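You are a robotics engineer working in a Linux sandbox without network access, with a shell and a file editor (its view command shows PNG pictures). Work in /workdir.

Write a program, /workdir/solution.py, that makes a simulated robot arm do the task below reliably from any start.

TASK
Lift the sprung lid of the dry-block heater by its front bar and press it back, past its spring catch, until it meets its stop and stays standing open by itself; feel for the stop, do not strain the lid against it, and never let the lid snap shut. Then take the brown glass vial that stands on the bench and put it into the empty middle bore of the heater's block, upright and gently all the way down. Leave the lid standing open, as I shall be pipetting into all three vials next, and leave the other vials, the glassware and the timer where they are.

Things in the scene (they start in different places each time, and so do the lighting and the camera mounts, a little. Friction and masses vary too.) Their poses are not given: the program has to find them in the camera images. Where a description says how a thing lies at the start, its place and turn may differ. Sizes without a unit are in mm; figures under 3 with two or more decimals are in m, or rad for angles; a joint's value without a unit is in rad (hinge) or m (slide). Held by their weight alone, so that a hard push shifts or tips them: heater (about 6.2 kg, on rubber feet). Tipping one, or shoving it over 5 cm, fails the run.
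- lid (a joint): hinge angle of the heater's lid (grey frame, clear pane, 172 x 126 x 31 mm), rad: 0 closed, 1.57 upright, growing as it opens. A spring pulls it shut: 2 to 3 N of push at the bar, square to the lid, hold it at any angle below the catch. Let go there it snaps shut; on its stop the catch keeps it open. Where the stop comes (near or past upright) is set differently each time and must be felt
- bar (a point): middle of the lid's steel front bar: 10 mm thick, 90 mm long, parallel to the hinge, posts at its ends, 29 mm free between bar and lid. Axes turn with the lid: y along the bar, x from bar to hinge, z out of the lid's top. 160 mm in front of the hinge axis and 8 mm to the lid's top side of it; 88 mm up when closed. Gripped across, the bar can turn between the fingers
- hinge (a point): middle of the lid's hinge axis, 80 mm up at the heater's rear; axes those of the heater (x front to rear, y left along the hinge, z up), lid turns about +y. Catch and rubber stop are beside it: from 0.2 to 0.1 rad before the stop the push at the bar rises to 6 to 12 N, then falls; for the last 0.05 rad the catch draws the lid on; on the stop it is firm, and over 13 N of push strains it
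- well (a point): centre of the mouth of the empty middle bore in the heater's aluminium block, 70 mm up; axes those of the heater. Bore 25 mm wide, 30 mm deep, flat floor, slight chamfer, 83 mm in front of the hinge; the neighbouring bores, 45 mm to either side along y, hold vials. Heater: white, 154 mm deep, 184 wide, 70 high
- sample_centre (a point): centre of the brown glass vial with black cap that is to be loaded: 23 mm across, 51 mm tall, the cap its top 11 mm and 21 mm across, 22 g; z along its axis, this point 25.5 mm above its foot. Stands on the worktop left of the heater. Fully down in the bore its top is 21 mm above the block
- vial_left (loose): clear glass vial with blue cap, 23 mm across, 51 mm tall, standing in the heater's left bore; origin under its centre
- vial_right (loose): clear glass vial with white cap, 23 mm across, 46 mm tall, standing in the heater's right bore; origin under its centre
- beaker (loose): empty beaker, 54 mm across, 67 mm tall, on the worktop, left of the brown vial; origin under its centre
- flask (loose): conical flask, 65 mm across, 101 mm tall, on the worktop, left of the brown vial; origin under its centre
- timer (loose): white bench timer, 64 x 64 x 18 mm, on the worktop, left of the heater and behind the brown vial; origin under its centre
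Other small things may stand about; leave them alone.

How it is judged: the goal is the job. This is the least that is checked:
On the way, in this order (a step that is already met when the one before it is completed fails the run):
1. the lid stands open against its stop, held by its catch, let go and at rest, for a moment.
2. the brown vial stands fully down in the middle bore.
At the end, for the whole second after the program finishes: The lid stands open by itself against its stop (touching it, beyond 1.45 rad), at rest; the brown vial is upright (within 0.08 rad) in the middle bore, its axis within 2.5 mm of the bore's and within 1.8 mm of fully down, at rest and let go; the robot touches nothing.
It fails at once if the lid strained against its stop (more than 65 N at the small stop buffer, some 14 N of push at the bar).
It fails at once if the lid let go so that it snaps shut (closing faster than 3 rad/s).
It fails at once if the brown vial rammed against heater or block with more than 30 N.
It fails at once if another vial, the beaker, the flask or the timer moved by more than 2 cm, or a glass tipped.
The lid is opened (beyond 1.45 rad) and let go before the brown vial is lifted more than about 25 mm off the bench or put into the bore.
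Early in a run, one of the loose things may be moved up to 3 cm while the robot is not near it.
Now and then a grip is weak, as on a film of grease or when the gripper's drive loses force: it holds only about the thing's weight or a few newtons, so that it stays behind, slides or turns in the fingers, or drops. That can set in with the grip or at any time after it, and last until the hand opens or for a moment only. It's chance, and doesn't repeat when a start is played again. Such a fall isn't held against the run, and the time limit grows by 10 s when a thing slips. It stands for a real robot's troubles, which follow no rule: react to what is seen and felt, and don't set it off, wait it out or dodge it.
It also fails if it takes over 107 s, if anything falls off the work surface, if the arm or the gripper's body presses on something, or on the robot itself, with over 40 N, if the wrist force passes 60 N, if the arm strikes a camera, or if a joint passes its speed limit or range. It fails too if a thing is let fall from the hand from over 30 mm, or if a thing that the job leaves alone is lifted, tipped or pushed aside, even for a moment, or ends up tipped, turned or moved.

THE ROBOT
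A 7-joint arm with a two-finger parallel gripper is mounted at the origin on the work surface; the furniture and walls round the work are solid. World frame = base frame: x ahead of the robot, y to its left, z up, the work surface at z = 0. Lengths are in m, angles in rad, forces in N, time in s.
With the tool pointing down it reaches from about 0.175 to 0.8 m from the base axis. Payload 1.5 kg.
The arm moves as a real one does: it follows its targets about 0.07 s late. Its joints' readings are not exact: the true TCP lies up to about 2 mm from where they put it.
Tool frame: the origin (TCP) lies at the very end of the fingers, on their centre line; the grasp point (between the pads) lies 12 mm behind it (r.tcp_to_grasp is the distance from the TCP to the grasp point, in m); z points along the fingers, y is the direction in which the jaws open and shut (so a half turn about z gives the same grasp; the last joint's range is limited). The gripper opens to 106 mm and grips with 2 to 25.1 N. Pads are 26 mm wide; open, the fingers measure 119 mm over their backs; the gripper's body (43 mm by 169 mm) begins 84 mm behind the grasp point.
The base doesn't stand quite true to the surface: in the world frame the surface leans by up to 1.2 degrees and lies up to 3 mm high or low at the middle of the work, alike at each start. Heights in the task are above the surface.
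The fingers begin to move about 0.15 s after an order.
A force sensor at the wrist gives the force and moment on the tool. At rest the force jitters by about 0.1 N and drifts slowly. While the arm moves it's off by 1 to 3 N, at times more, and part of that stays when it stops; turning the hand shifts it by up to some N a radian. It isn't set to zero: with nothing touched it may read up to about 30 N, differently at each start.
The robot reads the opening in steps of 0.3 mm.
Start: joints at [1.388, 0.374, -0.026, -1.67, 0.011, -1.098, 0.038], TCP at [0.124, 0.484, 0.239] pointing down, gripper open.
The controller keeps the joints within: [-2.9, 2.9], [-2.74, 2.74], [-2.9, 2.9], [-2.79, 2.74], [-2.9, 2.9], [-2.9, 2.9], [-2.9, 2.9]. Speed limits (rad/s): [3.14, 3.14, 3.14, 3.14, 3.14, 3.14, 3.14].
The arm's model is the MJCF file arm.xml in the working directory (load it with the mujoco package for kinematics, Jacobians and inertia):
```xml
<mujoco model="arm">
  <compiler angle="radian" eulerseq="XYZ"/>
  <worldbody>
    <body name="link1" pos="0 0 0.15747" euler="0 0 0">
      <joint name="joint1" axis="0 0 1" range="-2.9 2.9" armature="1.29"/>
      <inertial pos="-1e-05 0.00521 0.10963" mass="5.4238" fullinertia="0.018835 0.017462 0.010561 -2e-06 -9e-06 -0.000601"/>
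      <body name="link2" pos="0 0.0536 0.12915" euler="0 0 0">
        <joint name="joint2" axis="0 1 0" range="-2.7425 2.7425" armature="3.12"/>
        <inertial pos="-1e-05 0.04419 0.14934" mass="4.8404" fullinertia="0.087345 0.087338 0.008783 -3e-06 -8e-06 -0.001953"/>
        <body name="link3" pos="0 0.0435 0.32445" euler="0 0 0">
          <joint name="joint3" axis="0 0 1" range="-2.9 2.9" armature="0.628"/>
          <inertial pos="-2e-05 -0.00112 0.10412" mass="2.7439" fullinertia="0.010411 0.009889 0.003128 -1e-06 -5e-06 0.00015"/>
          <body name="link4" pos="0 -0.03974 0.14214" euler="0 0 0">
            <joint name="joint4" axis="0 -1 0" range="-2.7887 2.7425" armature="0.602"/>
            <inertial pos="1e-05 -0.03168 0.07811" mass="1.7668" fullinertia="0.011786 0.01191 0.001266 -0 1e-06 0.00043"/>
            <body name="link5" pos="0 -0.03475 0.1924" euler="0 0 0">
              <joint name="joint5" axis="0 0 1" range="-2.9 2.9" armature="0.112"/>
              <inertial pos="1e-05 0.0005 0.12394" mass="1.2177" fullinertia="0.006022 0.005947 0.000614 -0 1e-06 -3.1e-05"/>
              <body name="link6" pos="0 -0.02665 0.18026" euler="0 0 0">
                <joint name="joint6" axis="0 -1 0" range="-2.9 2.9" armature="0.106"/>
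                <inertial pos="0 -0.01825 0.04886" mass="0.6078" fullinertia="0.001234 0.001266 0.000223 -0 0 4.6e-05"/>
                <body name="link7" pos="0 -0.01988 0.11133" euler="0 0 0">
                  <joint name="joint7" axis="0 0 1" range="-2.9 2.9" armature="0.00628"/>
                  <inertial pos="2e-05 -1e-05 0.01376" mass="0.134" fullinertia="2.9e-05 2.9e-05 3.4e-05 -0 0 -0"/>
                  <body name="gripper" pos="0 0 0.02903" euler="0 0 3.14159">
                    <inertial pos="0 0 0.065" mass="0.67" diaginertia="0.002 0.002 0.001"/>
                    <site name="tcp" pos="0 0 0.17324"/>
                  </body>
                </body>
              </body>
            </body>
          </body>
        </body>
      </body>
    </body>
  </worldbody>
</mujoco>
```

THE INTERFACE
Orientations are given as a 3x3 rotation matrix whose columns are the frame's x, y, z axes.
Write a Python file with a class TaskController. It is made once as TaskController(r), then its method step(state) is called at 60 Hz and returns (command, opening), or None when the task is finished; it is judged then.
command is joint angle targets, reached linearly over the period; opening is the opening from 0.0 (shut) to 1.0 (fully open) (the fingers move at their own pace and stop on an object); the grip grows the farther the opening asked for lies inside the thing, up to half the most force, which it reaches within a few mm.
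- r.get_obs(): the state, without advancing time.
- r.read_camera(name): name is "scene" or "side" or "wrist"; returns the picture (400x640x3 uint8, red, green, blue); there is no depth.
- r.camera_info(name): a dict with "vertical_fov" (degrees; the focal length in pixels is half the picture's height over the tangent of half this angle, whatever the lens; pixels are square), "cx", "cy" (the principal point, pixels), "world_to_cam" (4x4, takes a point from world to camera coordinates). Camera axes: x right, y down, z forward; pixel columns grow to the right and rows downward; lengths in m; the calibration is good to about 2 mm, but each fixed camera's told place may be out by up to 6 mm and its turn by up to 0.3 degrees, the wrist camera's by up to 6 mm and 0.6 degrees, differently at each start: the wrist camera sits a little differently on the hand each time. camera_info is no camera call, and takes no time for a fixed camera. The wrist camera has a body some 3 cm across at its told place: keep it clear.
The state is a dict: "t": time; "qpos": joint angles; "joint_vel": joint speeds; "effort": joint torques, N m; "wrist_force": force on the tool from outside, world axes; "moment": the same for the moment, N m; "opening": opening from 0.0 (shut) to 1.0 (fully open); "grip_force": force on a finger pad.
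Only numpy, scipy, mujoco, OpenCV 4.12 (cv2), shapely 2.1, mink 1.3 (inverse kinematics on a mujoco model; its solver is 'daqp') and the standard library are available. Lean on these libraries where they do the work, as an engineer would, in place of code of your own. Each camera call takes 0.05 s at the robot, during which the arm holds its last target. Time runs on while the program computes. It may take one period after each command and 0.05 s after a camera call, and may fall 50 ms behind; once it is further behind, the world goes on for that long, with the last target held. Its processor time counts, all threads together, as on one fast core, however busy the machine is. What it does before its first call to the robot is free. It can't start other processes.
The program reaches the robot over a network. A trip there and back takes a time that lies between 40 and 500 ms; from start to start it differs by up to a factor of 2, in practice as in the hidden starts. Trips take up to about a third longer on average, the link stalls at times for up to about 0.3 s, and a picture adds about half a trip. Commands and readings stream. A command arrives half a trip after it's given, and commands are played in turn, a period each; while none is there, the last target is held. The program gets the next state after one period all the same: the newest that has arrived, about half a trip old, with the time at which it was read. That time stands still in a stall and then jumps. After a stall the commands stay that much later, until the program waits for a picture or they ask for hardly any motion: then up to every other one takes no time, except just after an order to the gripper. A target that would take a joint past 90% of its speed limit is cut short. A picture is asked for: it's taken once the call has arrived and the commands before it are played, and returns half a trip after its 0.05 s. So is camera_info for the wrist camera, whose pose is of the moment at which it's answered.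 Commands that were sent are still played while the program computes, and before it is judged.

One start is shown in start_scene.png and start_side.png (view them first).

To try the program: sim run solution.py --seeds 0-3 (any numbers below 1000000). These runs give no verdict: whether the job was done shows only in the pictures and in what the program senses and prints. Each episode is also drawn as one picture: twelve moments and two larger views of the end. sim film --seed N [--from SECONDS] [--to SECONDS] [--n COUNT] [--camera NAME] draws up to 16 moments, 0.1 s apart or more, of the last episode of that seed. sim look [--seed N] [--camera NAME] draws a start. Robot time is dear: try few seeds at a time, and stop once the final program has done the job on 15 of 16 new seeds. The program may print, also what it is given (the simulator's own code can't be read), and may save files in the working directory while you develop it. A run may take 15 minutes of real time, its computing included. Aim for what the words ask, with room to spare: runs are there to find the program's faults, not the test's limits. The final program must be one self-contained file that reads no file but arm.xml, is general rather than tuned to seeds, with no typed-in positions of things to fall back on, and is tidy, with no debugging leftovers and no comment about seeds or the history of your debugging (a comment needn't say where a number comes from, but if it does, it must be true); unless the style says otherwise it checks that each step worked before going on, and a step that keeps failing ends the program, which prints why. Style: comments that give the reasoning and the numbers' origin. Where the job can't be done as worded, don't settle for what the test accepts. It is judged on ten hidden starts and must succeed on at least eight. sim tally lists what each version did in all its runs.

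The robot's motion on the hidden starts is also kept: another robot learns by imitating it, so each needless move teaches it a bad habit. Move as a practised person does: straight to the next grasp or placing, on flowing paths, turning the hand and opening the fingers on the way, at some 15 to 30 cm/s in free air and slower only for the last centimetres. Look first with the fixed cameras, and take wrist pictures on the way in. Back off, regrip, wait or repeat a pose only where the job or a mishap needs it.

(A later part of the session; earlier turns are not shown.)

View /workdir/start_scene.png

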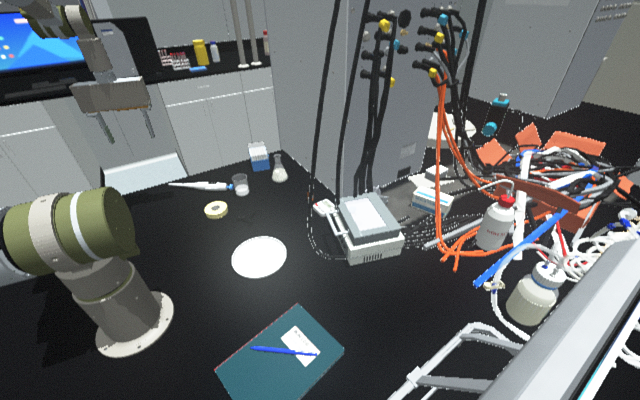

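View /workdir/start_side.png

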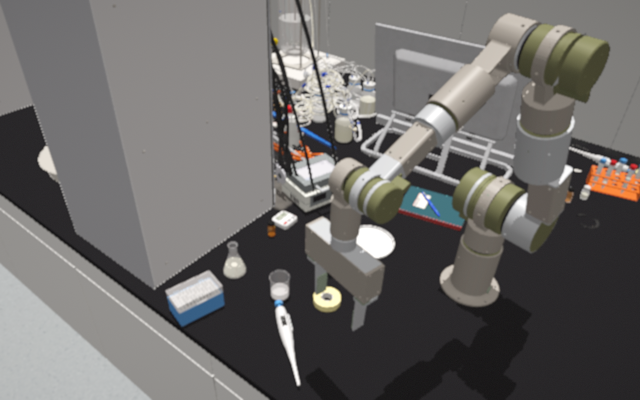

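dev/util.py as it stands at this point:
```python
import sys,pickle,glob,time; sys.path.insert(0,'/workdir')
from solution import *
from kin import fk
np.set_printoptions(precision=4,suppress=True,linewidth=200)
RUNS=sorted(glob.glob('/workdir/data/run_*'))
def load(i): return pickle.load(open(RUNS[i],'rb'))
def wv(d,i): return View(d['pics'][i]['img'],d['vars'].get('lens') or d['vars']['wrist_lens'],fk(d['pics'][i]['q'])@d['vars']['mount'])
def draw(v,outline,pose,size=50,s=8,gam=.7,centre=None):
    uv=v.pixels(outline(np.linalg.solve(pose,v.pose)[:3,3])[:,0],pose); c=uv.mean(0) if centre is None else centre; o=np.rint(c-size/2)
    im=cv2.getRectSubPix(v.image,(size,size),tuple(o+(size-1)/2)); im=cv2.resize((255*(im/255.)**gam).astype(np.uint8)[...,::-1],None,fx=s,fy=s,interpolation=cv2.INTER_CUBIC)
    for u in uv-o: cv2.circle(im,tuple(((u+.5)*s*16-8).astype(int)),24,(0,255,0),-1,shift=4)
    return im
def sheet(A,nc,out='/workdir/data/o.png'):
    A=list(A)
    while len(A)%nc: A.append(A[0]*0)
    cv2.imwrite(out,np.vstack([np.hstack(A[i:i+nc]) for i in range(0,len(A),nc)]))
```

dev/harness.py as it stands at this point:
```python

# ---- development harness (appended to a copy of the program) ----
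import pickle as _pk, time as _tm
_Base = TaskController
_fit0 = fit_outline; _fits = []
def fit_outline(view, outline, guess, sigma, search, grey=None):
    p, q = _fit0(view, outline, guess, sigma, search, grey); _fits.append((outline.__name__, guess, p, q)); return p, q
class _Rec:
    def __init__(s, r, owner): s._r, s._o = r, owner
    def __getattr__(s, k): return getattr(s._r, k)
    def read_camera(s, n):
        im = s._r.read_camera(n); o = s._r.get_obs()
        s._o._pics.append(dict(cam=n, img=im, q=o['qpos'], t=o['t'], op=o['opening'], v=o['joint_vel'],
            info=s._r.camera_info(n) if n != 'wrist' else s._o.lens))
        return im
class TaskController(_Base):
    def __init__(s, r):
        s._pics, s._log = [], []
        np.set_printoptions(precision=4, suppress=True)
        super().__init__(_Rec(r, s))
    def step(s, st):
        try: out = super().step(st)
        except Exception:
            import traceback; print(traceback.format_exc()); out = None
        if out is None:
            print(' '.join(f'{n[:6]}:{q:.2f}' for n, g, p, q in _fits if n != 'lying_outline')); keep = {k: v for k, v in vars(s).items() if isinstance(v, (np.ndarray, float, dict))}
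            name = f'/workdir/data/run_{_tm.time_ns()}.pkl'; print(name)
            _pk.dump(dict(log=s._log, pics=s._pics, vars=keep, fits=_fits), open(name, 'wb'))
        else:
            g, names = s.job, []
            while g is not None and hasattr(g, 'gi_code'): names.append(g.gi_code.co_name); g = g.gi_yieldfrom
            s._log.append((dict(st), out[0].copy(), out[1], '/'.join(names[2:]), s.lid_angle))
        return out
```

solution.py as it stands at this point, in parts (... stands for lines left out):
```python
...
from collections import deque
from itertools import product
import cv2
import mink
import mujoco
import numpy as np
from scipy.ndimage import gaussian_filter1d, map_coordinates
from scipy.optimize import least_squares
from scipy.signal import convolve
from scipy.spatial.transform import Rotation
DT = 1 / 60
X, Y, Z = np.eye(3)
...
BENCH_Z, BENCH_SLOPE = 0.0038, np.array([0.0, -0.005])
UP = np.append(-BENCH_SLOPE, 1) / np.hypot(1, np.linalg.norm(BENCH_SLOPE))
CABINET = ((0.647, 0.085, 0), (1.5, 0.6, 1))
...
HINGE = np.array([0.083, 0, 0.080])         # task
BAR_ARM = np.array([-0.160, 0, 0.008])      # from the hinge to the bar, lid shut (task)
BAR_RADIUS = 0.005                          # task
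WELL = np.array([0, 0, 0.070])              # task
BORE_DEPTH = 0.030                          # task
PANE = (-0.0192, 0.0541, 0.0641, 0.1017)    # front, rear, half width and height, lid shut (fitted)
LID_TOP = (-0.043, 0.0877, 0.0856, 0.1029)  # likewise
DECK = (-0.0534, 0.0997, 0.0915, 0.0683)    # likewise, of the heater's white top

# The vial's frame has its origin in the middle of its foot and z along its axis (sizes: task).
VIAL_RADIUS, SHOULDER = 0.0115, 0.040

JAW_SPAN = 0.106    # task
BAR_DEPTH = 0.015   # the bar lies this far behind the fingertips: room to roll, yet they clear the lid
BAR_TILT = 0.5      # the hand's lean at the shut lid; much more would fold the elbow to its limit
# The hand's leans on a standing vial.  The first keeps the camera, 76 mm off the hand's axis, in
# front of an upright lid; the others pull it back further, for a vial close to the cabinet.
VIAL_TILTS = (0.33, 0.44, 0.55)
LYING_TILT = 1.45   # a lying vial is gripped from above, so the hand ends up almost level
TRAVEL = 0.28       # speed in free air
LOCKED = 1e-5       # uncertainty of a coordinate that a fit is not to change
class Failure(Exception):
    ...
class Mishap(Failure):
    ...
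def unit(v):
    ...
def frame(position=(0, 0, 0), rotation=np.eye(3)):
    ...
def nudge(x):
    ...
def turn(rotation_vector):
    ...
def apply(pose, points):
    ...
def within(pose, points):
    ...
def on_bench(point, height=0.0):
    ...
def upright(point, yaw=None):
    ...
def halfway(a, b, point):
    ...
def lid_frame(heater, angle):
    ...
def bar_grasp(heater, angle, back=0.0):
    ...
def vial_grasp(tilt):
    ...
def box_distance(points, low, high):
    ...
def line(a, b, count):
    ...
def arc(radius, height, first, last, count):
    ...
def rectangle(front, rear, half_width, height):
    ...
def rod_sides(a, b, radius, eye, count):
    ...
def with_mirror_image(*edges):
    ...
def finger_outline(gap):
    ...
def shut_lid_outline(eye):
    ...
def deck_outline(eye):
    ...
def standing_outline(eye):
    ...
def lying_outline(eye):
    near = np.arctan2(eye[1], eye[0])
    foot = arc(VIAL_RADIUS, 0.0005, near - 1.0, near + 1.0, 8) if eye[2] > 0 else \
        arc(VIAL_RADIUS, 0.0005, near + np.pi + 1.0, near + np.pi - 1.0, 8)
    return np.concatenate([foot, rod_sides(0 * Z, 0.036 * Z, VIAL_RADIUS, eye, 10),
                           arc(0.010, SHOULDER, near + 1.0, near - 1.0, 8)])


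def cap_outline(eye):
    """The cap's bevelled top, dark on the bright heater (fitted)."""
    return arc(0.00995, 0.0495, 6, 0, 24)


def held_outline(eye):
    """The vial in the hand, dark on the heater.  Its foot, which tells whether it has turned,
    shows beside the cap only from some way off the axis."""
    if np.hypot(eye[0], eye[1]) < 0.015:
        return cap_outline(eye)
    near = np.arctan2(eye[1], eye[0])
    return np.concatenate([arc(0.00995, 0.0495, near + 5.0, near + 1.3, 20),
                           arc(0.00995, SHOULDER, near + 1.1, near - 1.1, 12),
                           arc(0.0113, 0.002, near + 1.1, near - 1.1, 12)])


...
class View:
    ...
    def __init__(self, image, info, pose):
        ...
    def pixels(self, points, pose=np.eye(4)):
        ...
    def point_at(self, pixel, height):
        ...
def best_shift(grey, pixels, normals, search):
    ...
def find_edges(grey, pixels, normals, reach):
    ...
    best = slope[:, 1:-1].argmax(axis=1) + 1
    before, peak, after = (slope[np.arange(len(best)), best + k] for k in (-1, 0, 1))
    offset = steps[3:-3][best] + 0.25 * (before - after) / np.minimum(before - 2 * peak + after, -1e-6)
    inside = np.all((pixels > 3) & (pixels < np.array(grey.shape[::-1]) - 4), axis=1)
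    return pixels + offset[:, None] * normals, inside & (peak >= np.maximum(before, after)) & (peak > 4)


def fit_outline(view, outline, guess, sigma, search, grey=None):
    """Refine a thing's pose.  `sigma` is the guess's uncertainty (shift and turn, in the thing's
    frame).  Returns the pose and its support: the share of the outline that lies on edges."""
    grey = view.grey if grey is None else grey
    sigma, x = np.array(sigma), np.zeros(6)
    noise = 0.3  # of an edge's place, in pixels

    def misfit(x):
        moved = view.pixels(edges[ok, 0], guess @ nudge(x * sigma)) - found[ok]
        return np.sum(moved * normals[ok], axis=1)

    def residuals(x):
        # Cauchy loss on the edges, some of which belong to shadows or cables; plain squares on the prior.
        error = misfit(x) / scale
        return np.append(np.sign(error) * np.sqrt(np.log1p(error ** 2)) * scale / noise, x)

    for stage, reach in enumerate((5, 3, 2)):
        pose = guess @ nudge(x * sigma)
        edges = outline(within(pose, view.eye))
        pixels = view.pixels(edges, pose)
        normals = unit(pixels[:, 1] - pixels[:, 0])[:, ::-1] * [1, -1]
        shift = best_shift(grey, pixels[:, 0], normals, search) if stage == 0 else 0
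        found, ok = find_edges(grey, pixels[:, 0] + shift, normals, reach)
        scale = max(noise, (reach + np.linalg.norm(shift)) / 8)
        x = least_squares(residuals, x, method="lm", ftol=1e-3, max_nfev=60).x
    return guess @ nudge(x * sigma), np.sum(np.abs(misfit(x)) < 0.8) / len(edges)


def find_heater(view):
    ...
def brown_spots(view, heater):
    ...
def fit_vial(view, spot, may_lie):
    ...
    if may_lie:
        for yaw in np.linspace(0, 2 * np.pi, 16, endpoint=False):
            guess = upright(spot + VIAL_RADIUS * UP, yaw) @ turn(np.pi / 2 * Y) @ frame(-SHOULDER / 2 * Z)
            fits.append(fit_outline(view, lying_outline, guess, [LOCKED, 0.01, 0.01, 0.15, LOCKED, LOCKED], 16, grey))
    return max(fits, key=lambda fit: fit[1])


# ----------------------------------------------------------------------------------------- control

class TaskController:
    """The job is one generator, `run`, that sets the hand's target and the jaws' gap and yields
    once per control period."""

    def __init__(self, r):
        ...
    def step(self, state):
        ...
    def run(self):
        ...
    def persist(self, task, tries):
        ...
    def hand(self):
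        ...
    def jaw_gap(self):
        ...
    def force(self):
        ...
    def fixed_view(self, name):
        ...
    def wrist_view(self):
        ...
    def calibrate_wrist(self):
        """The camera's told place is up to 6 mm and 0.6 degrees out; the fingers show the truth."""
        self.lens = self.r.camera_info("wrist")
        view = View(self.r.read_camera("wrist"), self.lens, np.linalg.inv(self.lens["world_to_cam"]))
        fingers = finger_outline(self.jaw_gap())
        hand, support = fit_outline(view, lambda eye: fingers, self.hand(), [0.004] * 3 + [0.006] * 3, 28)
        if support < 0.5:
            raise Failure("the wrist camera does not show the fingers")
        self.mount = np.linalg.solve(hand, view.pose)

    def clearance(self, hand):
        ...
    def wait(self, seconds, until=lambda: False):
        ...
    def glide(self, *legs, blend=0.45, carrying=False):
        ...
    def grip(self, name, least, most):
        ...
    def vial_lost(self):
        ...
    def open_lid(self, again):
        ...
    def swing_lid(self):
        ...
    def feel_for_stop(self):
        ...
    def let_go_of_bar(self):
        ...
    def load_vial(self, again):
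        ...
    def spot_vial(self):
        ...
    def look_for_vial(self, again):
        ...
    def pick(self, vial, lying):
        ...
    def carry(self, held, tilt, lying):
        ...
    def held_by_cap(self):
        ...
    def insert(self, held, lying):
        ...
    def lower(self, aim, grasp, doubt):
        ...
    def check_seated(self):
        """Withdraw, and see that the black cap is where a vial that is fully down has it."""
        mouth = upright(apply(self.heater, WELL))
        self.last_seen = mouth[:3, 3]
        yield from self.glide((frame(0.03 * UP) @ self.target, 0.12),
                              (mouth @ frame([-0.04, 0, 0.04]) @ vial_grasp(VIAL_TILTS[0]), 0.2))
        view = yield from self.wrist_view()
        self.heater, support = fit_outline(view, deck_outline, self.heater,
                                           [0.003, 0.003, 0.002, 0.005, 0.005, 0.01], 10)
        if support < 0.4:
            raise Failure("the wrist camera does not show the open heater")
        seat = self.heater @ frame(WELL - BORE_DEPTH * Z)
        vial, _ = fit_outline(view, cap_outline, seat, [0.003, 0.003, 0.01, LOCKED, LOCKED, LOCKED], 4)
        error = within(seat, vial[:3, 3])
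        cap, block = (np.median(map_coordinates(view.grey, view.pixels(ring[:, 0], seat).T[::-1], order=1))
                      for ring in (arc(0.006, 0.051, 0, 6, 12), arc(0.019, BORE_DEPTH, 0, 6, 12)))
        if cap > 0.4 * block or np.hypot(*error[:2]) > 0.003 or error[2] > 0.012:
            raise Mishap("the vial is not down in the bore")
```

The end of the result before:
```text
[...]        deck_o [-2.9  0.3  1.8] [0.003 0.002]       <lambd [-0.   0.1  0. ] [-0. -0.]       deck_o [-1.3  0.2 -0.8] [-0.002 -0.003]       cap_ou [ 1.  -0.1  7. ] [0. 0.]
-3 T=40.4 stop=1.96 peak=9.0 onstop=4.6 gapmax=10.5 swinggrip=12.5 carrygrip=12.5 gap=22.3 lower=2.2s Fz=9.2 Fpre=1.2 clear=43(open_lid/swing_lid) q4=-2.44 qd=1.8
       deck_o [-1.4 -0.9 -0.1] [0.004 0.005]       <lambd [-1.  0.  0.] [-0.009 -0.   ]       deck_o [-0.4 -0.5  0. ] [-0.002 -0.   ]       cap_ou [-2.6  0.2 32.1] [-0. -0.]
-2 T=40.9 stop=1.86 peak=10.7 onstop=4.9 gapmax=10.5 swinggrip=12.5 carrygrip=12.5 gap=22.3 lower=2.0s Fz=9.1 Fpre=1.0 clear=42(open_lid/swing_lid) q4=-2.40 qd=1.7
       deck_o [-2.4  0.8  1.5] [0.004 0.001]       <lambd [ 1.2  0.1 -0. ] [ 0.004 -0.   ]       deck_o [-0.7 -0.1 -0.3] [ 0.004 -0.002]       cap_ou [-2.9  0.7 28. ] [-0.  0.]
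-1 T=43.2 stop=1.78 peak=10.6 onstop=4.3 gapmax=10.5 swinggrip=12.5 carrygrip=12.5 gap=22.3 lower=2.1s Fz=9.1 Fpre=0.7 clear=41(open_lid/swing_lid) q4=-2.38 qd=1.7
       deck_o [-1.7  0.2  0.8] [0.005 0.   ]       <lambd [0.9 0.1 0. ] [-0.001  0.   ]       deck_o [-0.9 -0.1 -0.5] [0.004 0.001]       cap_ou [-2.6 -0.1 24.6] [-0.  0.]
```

```bash
cd /workdir/dev; cat > t5.py <<'E'
from util import *
A=[]
def meas(view,H):
    seat=H@frame(WELL-BORE_DEPTH*Z)
    # plan view at the cap's top
    g=np.moveaxis(np.indices((81,81)),0,-1)*.0005-.02; px=view.pixels(np.dstack([g,np.full((81,81),.051)]),seat)
    plan=cv2.remap(view.image[...,0],px.astype(np.float32),None,cv2.INTER_LINEAR); r=np.linalg.norm(g,axis=2)
    cap,block=np.median(plan[r<.006]),np.median(plan[(r>.016)&(r<.02)])
    dark=(plan<cap+.2*(block-cap))&(r<.017)
    return cap/block,np.sqrt(dark.sum()/np.pi)*.5,g[dark].mean(0)*1e3,cv2.resize(np.hstack([plan,dark*255]).astype(np.uint8),None,fx=2.5,fy=2.5)
for k in range(len(RUNS)):
    d=load(k)
    if k==0: idx=[5,7,8,10]
    elif k<5: idx=[len(d['pics'])-1]
    else: idx=[6]
    for i in idx:
        v=wv(d,i); H,s=fit_outline(v,deck_outline,d['vars']['heater'],[.003,.003,.002,.005,.005,.01],10); m=meas(v,H); print(k,i,round(s,2),m[:3]); A.append(m[3])
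sheet(A,4)
A=[]
for k in (-1,-2):
    d=load(k); v=View(d['pics'][1]['img'],d['vars']['lens'],fk(d['pics'][1]['q'])@d['vars']['mount']); F=finger_outline(.106)
    A.append(draw(v,lambda e:F,fk(d['pics'][1]['q']),560,2,.8,np.array([320,130]))[760:1120])
sheet(A,1,'/workdir/data/o1.png')
E
python t5.py
```

View /workdir/data/o.png

View /workdir/data/o1.png

```text
0 5 0.94 (np.float32(1.0023164), np.float64(14.747380436371573), array([ 1.654 , -0.9866]))
0 7 0.81 (np.float32(1.0023806), np.float64(13.21637431534667), array([-3.744 ,  0.9244]))
0 8 0.76 (np.float32(1.0009891), np.float64(13.128777679910748), array([-4.304 ,  0.9536]))
0 10 0.95 (np.float32(1.0111481), np.float64(14.841510746523857), array([ 1.1248, -0.5455]))
1 6 0.86 (np.float32(1.0105021), np.float64(14.966983076152745), array([ 1.0281, -0.662 ]))
2 6 0.86 (np.float32(0.08303409), np.float64(9.747589498222704), array([0.9686, 0.2412]))
3 6 0.84 (np.float32(0.28900716), np.float64(10.202319970580199), array([-0.2863,  0.4541]))
4 6 0.85 (np.float32(0.08298049), np.float64(10.025285360653426), array([ 0.6374, -0.3436]))
5 6 0.77 (np.float32(0.0934666), np.float64(9.694379500296252), array([ 1.4412, -0.0754]))
6 6 0.9 (np.float32(0.085260026), np.float64(9.82078894558317), array([0.4501, 0.5565]))
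7 6 0.82 (np.float32(0.09663866), np.float64(9.816736628948677), array([0.2254, 0.2172]))
8 6 0.7 (np.float32(0.2552242), np.float64(9.82078894558317), array([-0.0116, -0.2211]))
```

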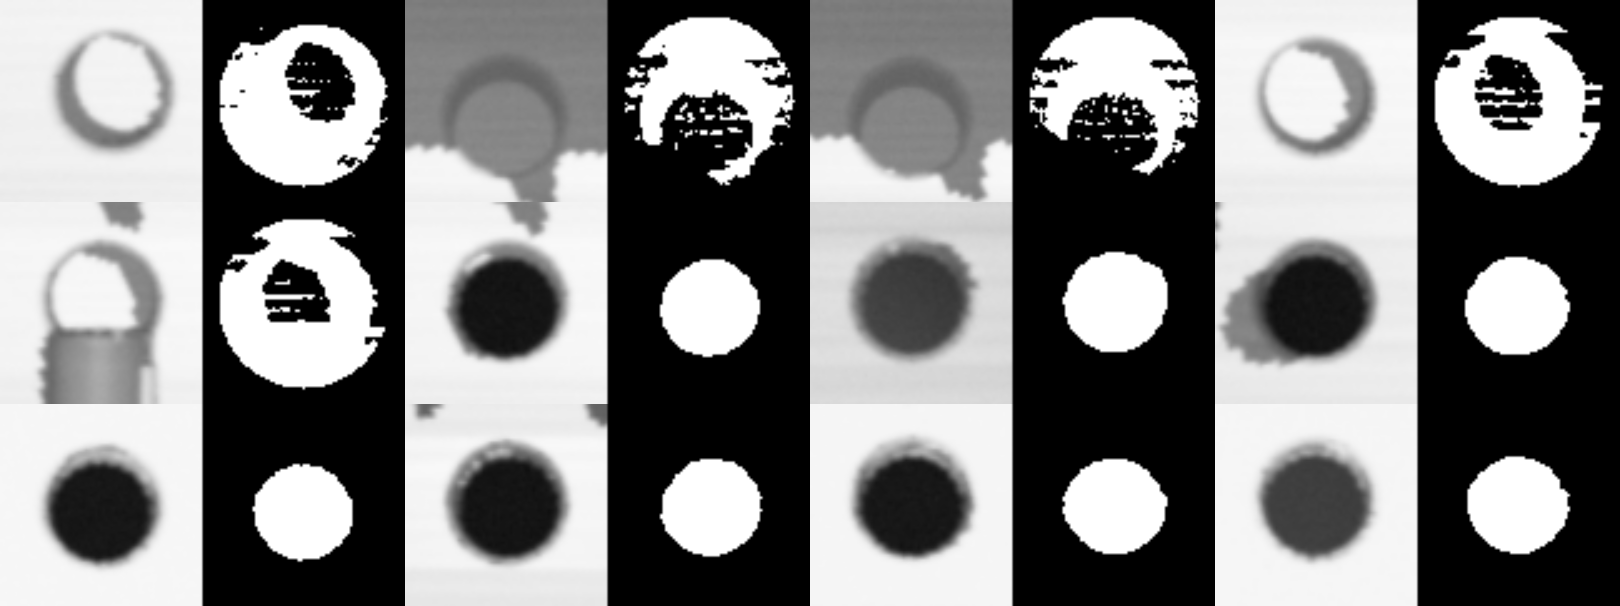

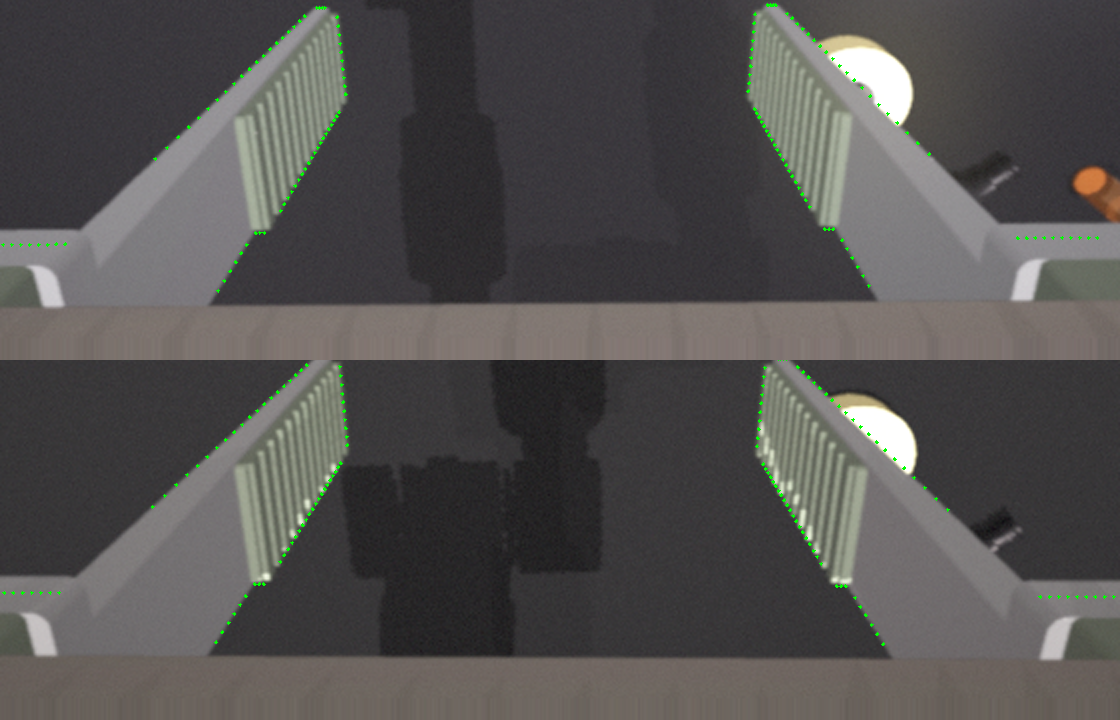

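```bash
cd /workdir; python - <<'E'
s=open('solution.py').read()
s=s.replace("def fit_outline(view, outline, guess, sigma, search, grey=None):","def fit_outline(view, outline, guess, sigma, search, grey=None, reaches=(5, 3, 2)):")
s=s.replace("enumerate((5, 3, 2))","enumerate(reaches)")
s=s.replace('''        hand, support = fit_outline(view, lambda eye: fingers, self.hand(), [0.004] * 3 + [0.006] * 3, 28)
''','''        # The carriage is twice as near as the tips and shifts twice as far, hence the long first reach.
        hand, support = fit_outline(view, lambda eye: fingers, self.hand(), [0.004] * 3 + [0.006] * 3, 28,
                                    reaches=(16, 10, 4, 2))
''')
a=s.index("        seat = self.heater @ frame(WELL - BORE_DEPTH * Z)")
s=s[:a]+'''        if not cap_in_bore(view, self.heater):
            raise Mishap("the vial is not down in the bore")
'''
s=s.replace('''# ----------------------------------------------------------------------------------------- control''','''def cap_in_bore(view, heater):
    """Whether the black cap shows where a vial that is fully down has it.  In a plan view at that
    height its dark disc has a radius of 10 mm; on the block's top, 30 mm nearer, it would seem 11.4."""
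    cell = 0.0005
    grid = cell * (np.moveaxis(np.indices((81, 81)), 0, -1) - 40)
    pixels = view.pixels(np.dstack([grid, np.full((81, 81), WELL[2] - BORE_DEPTH + VIAL_HEIGHT)]), heater)
    red = cv2.remap(view.image[..., 0], pixels.astype(np.float32), None, cv2.INTER_LINEAR)
    radius = np.linalg.norm(grid, axis=2)
    cap, block = np.median(red[radius < 0.006]), np.median(red[radius > 0.017])
    dark = (red < cap + 0.2 * (block - cap)) & (radius < 0.017)
    return (cap < 0.55 * block and cell * np.sqrt(dark.sum() / np.pi) < 0.011
            and np.linalg.norm(grid[dark].mean(axis=0)) < 0.003)


# ----------------------------------------------------------------------------------------- control''')
s=s.replace("VIAL_RADIUS, SHOULDER = 0.0115, 0.040","VIAL_RADIUS, SHOULDER, VIAL_HEIGHT = 0.0115, 0.040, 0.051")
a=s.index("def cap_outline"); b=s.index("def held_outline")
s=s[:a]+s[b:]
s=s.replace("        return cap_outline(eye)\n","        return arc(0.00995, 0.0495, 6, 0, 24)\n")
open('solution.py','w').write(s)
s=open('dev/harness.py').read()
s=s.replace("search, grey=None):","*a, **k):").replace("sigma, search, grey);","sigma, *a, **k);")
open('dev/harness.py','w').write(s)
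E
for s in $(seq 15 34); do sim look --seed $s --camera wrist; done > /tmp/w.txt
cat > dev/t6.py <<'E'
from util import *
d=load(-1); lens=d['vars']['lens']; q=d['pics'][1]['q']; C=np.linalg.inv(lens['world_to_cam']); F=finger_outline(.106*.9995)
ims=[load(k)['pics'][1]['img'] for k in range(2,len(RUNS))]+[cv2.imread(l.split()[1])[...,::-1] for l in open('/tmp/w.txt')]
R=[]
for im in ims:
    v=View(im,lens,C); t=time.process_time(); h,s=fit_outline(v,lambda e:F,fk(q),[.004]*3+[.006]*3,28,reaches=(16,10,4,2))
    e=np.linalg.inv(np.linalg.solve(fk(q),C))@np.linalg.solve(h,C); r=np.r_[e[:3,3]*1e3,np.degrees(Rotation.from_matrix(e[:3,:3]).as_rotvec())]; R.append(r); print(round(s,2),r.round(2),np.linalg.norm(r[:3]).round(1),np.linalg.norm(r[3:]).round(2),round(time.process_time()-t,3))
print(np.mean(R,0),np.std(R,0))
E
cd dev; python t6.py
```

```text
0.92 [-3.27 -3.58  0.29  0.12  0.42  0.25] 4.9 0.5 0.039
0.94 [ 3.17 -1.98 -0.66  0.34  0.18  0.13] 3.8 0.4 0.034
0.89 [-1.28 -4.01 -2.51  0.12 -0.11 -0.38] 4.9 0.41 0.036
0.84 [-2.63 -0.97  3.47  0.28  0.16  0.15] 4.5 0.35 0.034
0.92 [-1.45  0.58  1.31  0.5   0.31  0.02] 2.0 0.58 0.03
0.64 [-2.2   5.57 -4.39  0.21  0.03 -0.32] 7.4 0.39 0.042
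0.61 [-0.72  3.68 -7.05  0.42  0.11  0.26] 8.0 0.5 0.045
0.71 [ 4.12  1.54  2.34  0.79  0.31 -0.08] 5.0 0.85 0.034
0.9 [ 0.85 -3.98  1.98  0.1  -0.16 -0.17] 4.5 0.26 0.034
0.77 [ 0.28  3.02  3.26  0.35 -0.03 -0.49] 4.5 0.61 0.033
0.87 [-1.76 -5.28  3.1  -0.19  0.07 -0.33] 6.4 0.39 0.033
0.92 [ 1.65 -2.06 -1.02 -0.13  0.24 -0.5 ] 2.8 0.57 0.033
0.9 [-1.27  1.06  0.88  0.69  0.22  0.08] 1.9 0.73 0.034
0.71 [-0.15  1.91  0.51  0.26 -0.23 -0.1 ] 2.0 0.36 0.032
0.9 [-0.79 -1.57 -3.38  0.08 -0.11  0.21] 3.8 0.25 0.031
0.9 [-0.98 -2.14  3.83  0.3  -0.11 -0.29] 4.5 0.44 0.032
0.66 [ 3.17  5.45 -3.53  0.09  0.37  0.13] 7.2 0.4 0.039
0.93 [ 2.67 -3.45 -0.57 -0.23  0.28  0.23] 4.4 0.43 0.032
0.9 [-0.46 -4.7  -0.07  0.19  0.37 -0.35] 4.7 0.55 0.032
0.79 [-3.5   1.37 -3.62  0.26 -0.24 -0.08] 5.2 0.36 0.034
0.71 [ 2.14  2.9  -3.35 -0.11 -0.04 -0.15] 4.9 0.19 0.056
0.9 [-0.93 -4.63  1.86 -0.15  0.08  0.43] 5.1 0.47 0.029
0.93 [-1.7  -3.33 -3.89 -0.19  0.42  0.06] 5.4 0.47 0.032
0.73 [-3.87  3.85 -0.74  0.42 -0.45 -0.44] 5.5 0.76 0.039
0.75 [-0.86  0.33  1.63  0.31  0.33 -0.44] 1.9 0.64 0.032
0.68 [-1.59  5.86 -2.29  0.04  0.28 -0.44] 6.5 0.52 0.05
0.91 [ 2.49 -3.94 -0.73  0.04 -0.25 -0.08] 4.7 0.27 0.034
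[-0.3286 -0.315  -0.4936  0.1829  0.0913 -0.0999] [2.1351 3.4357 2.7589 0.2555 0.2341 0.2678]
```

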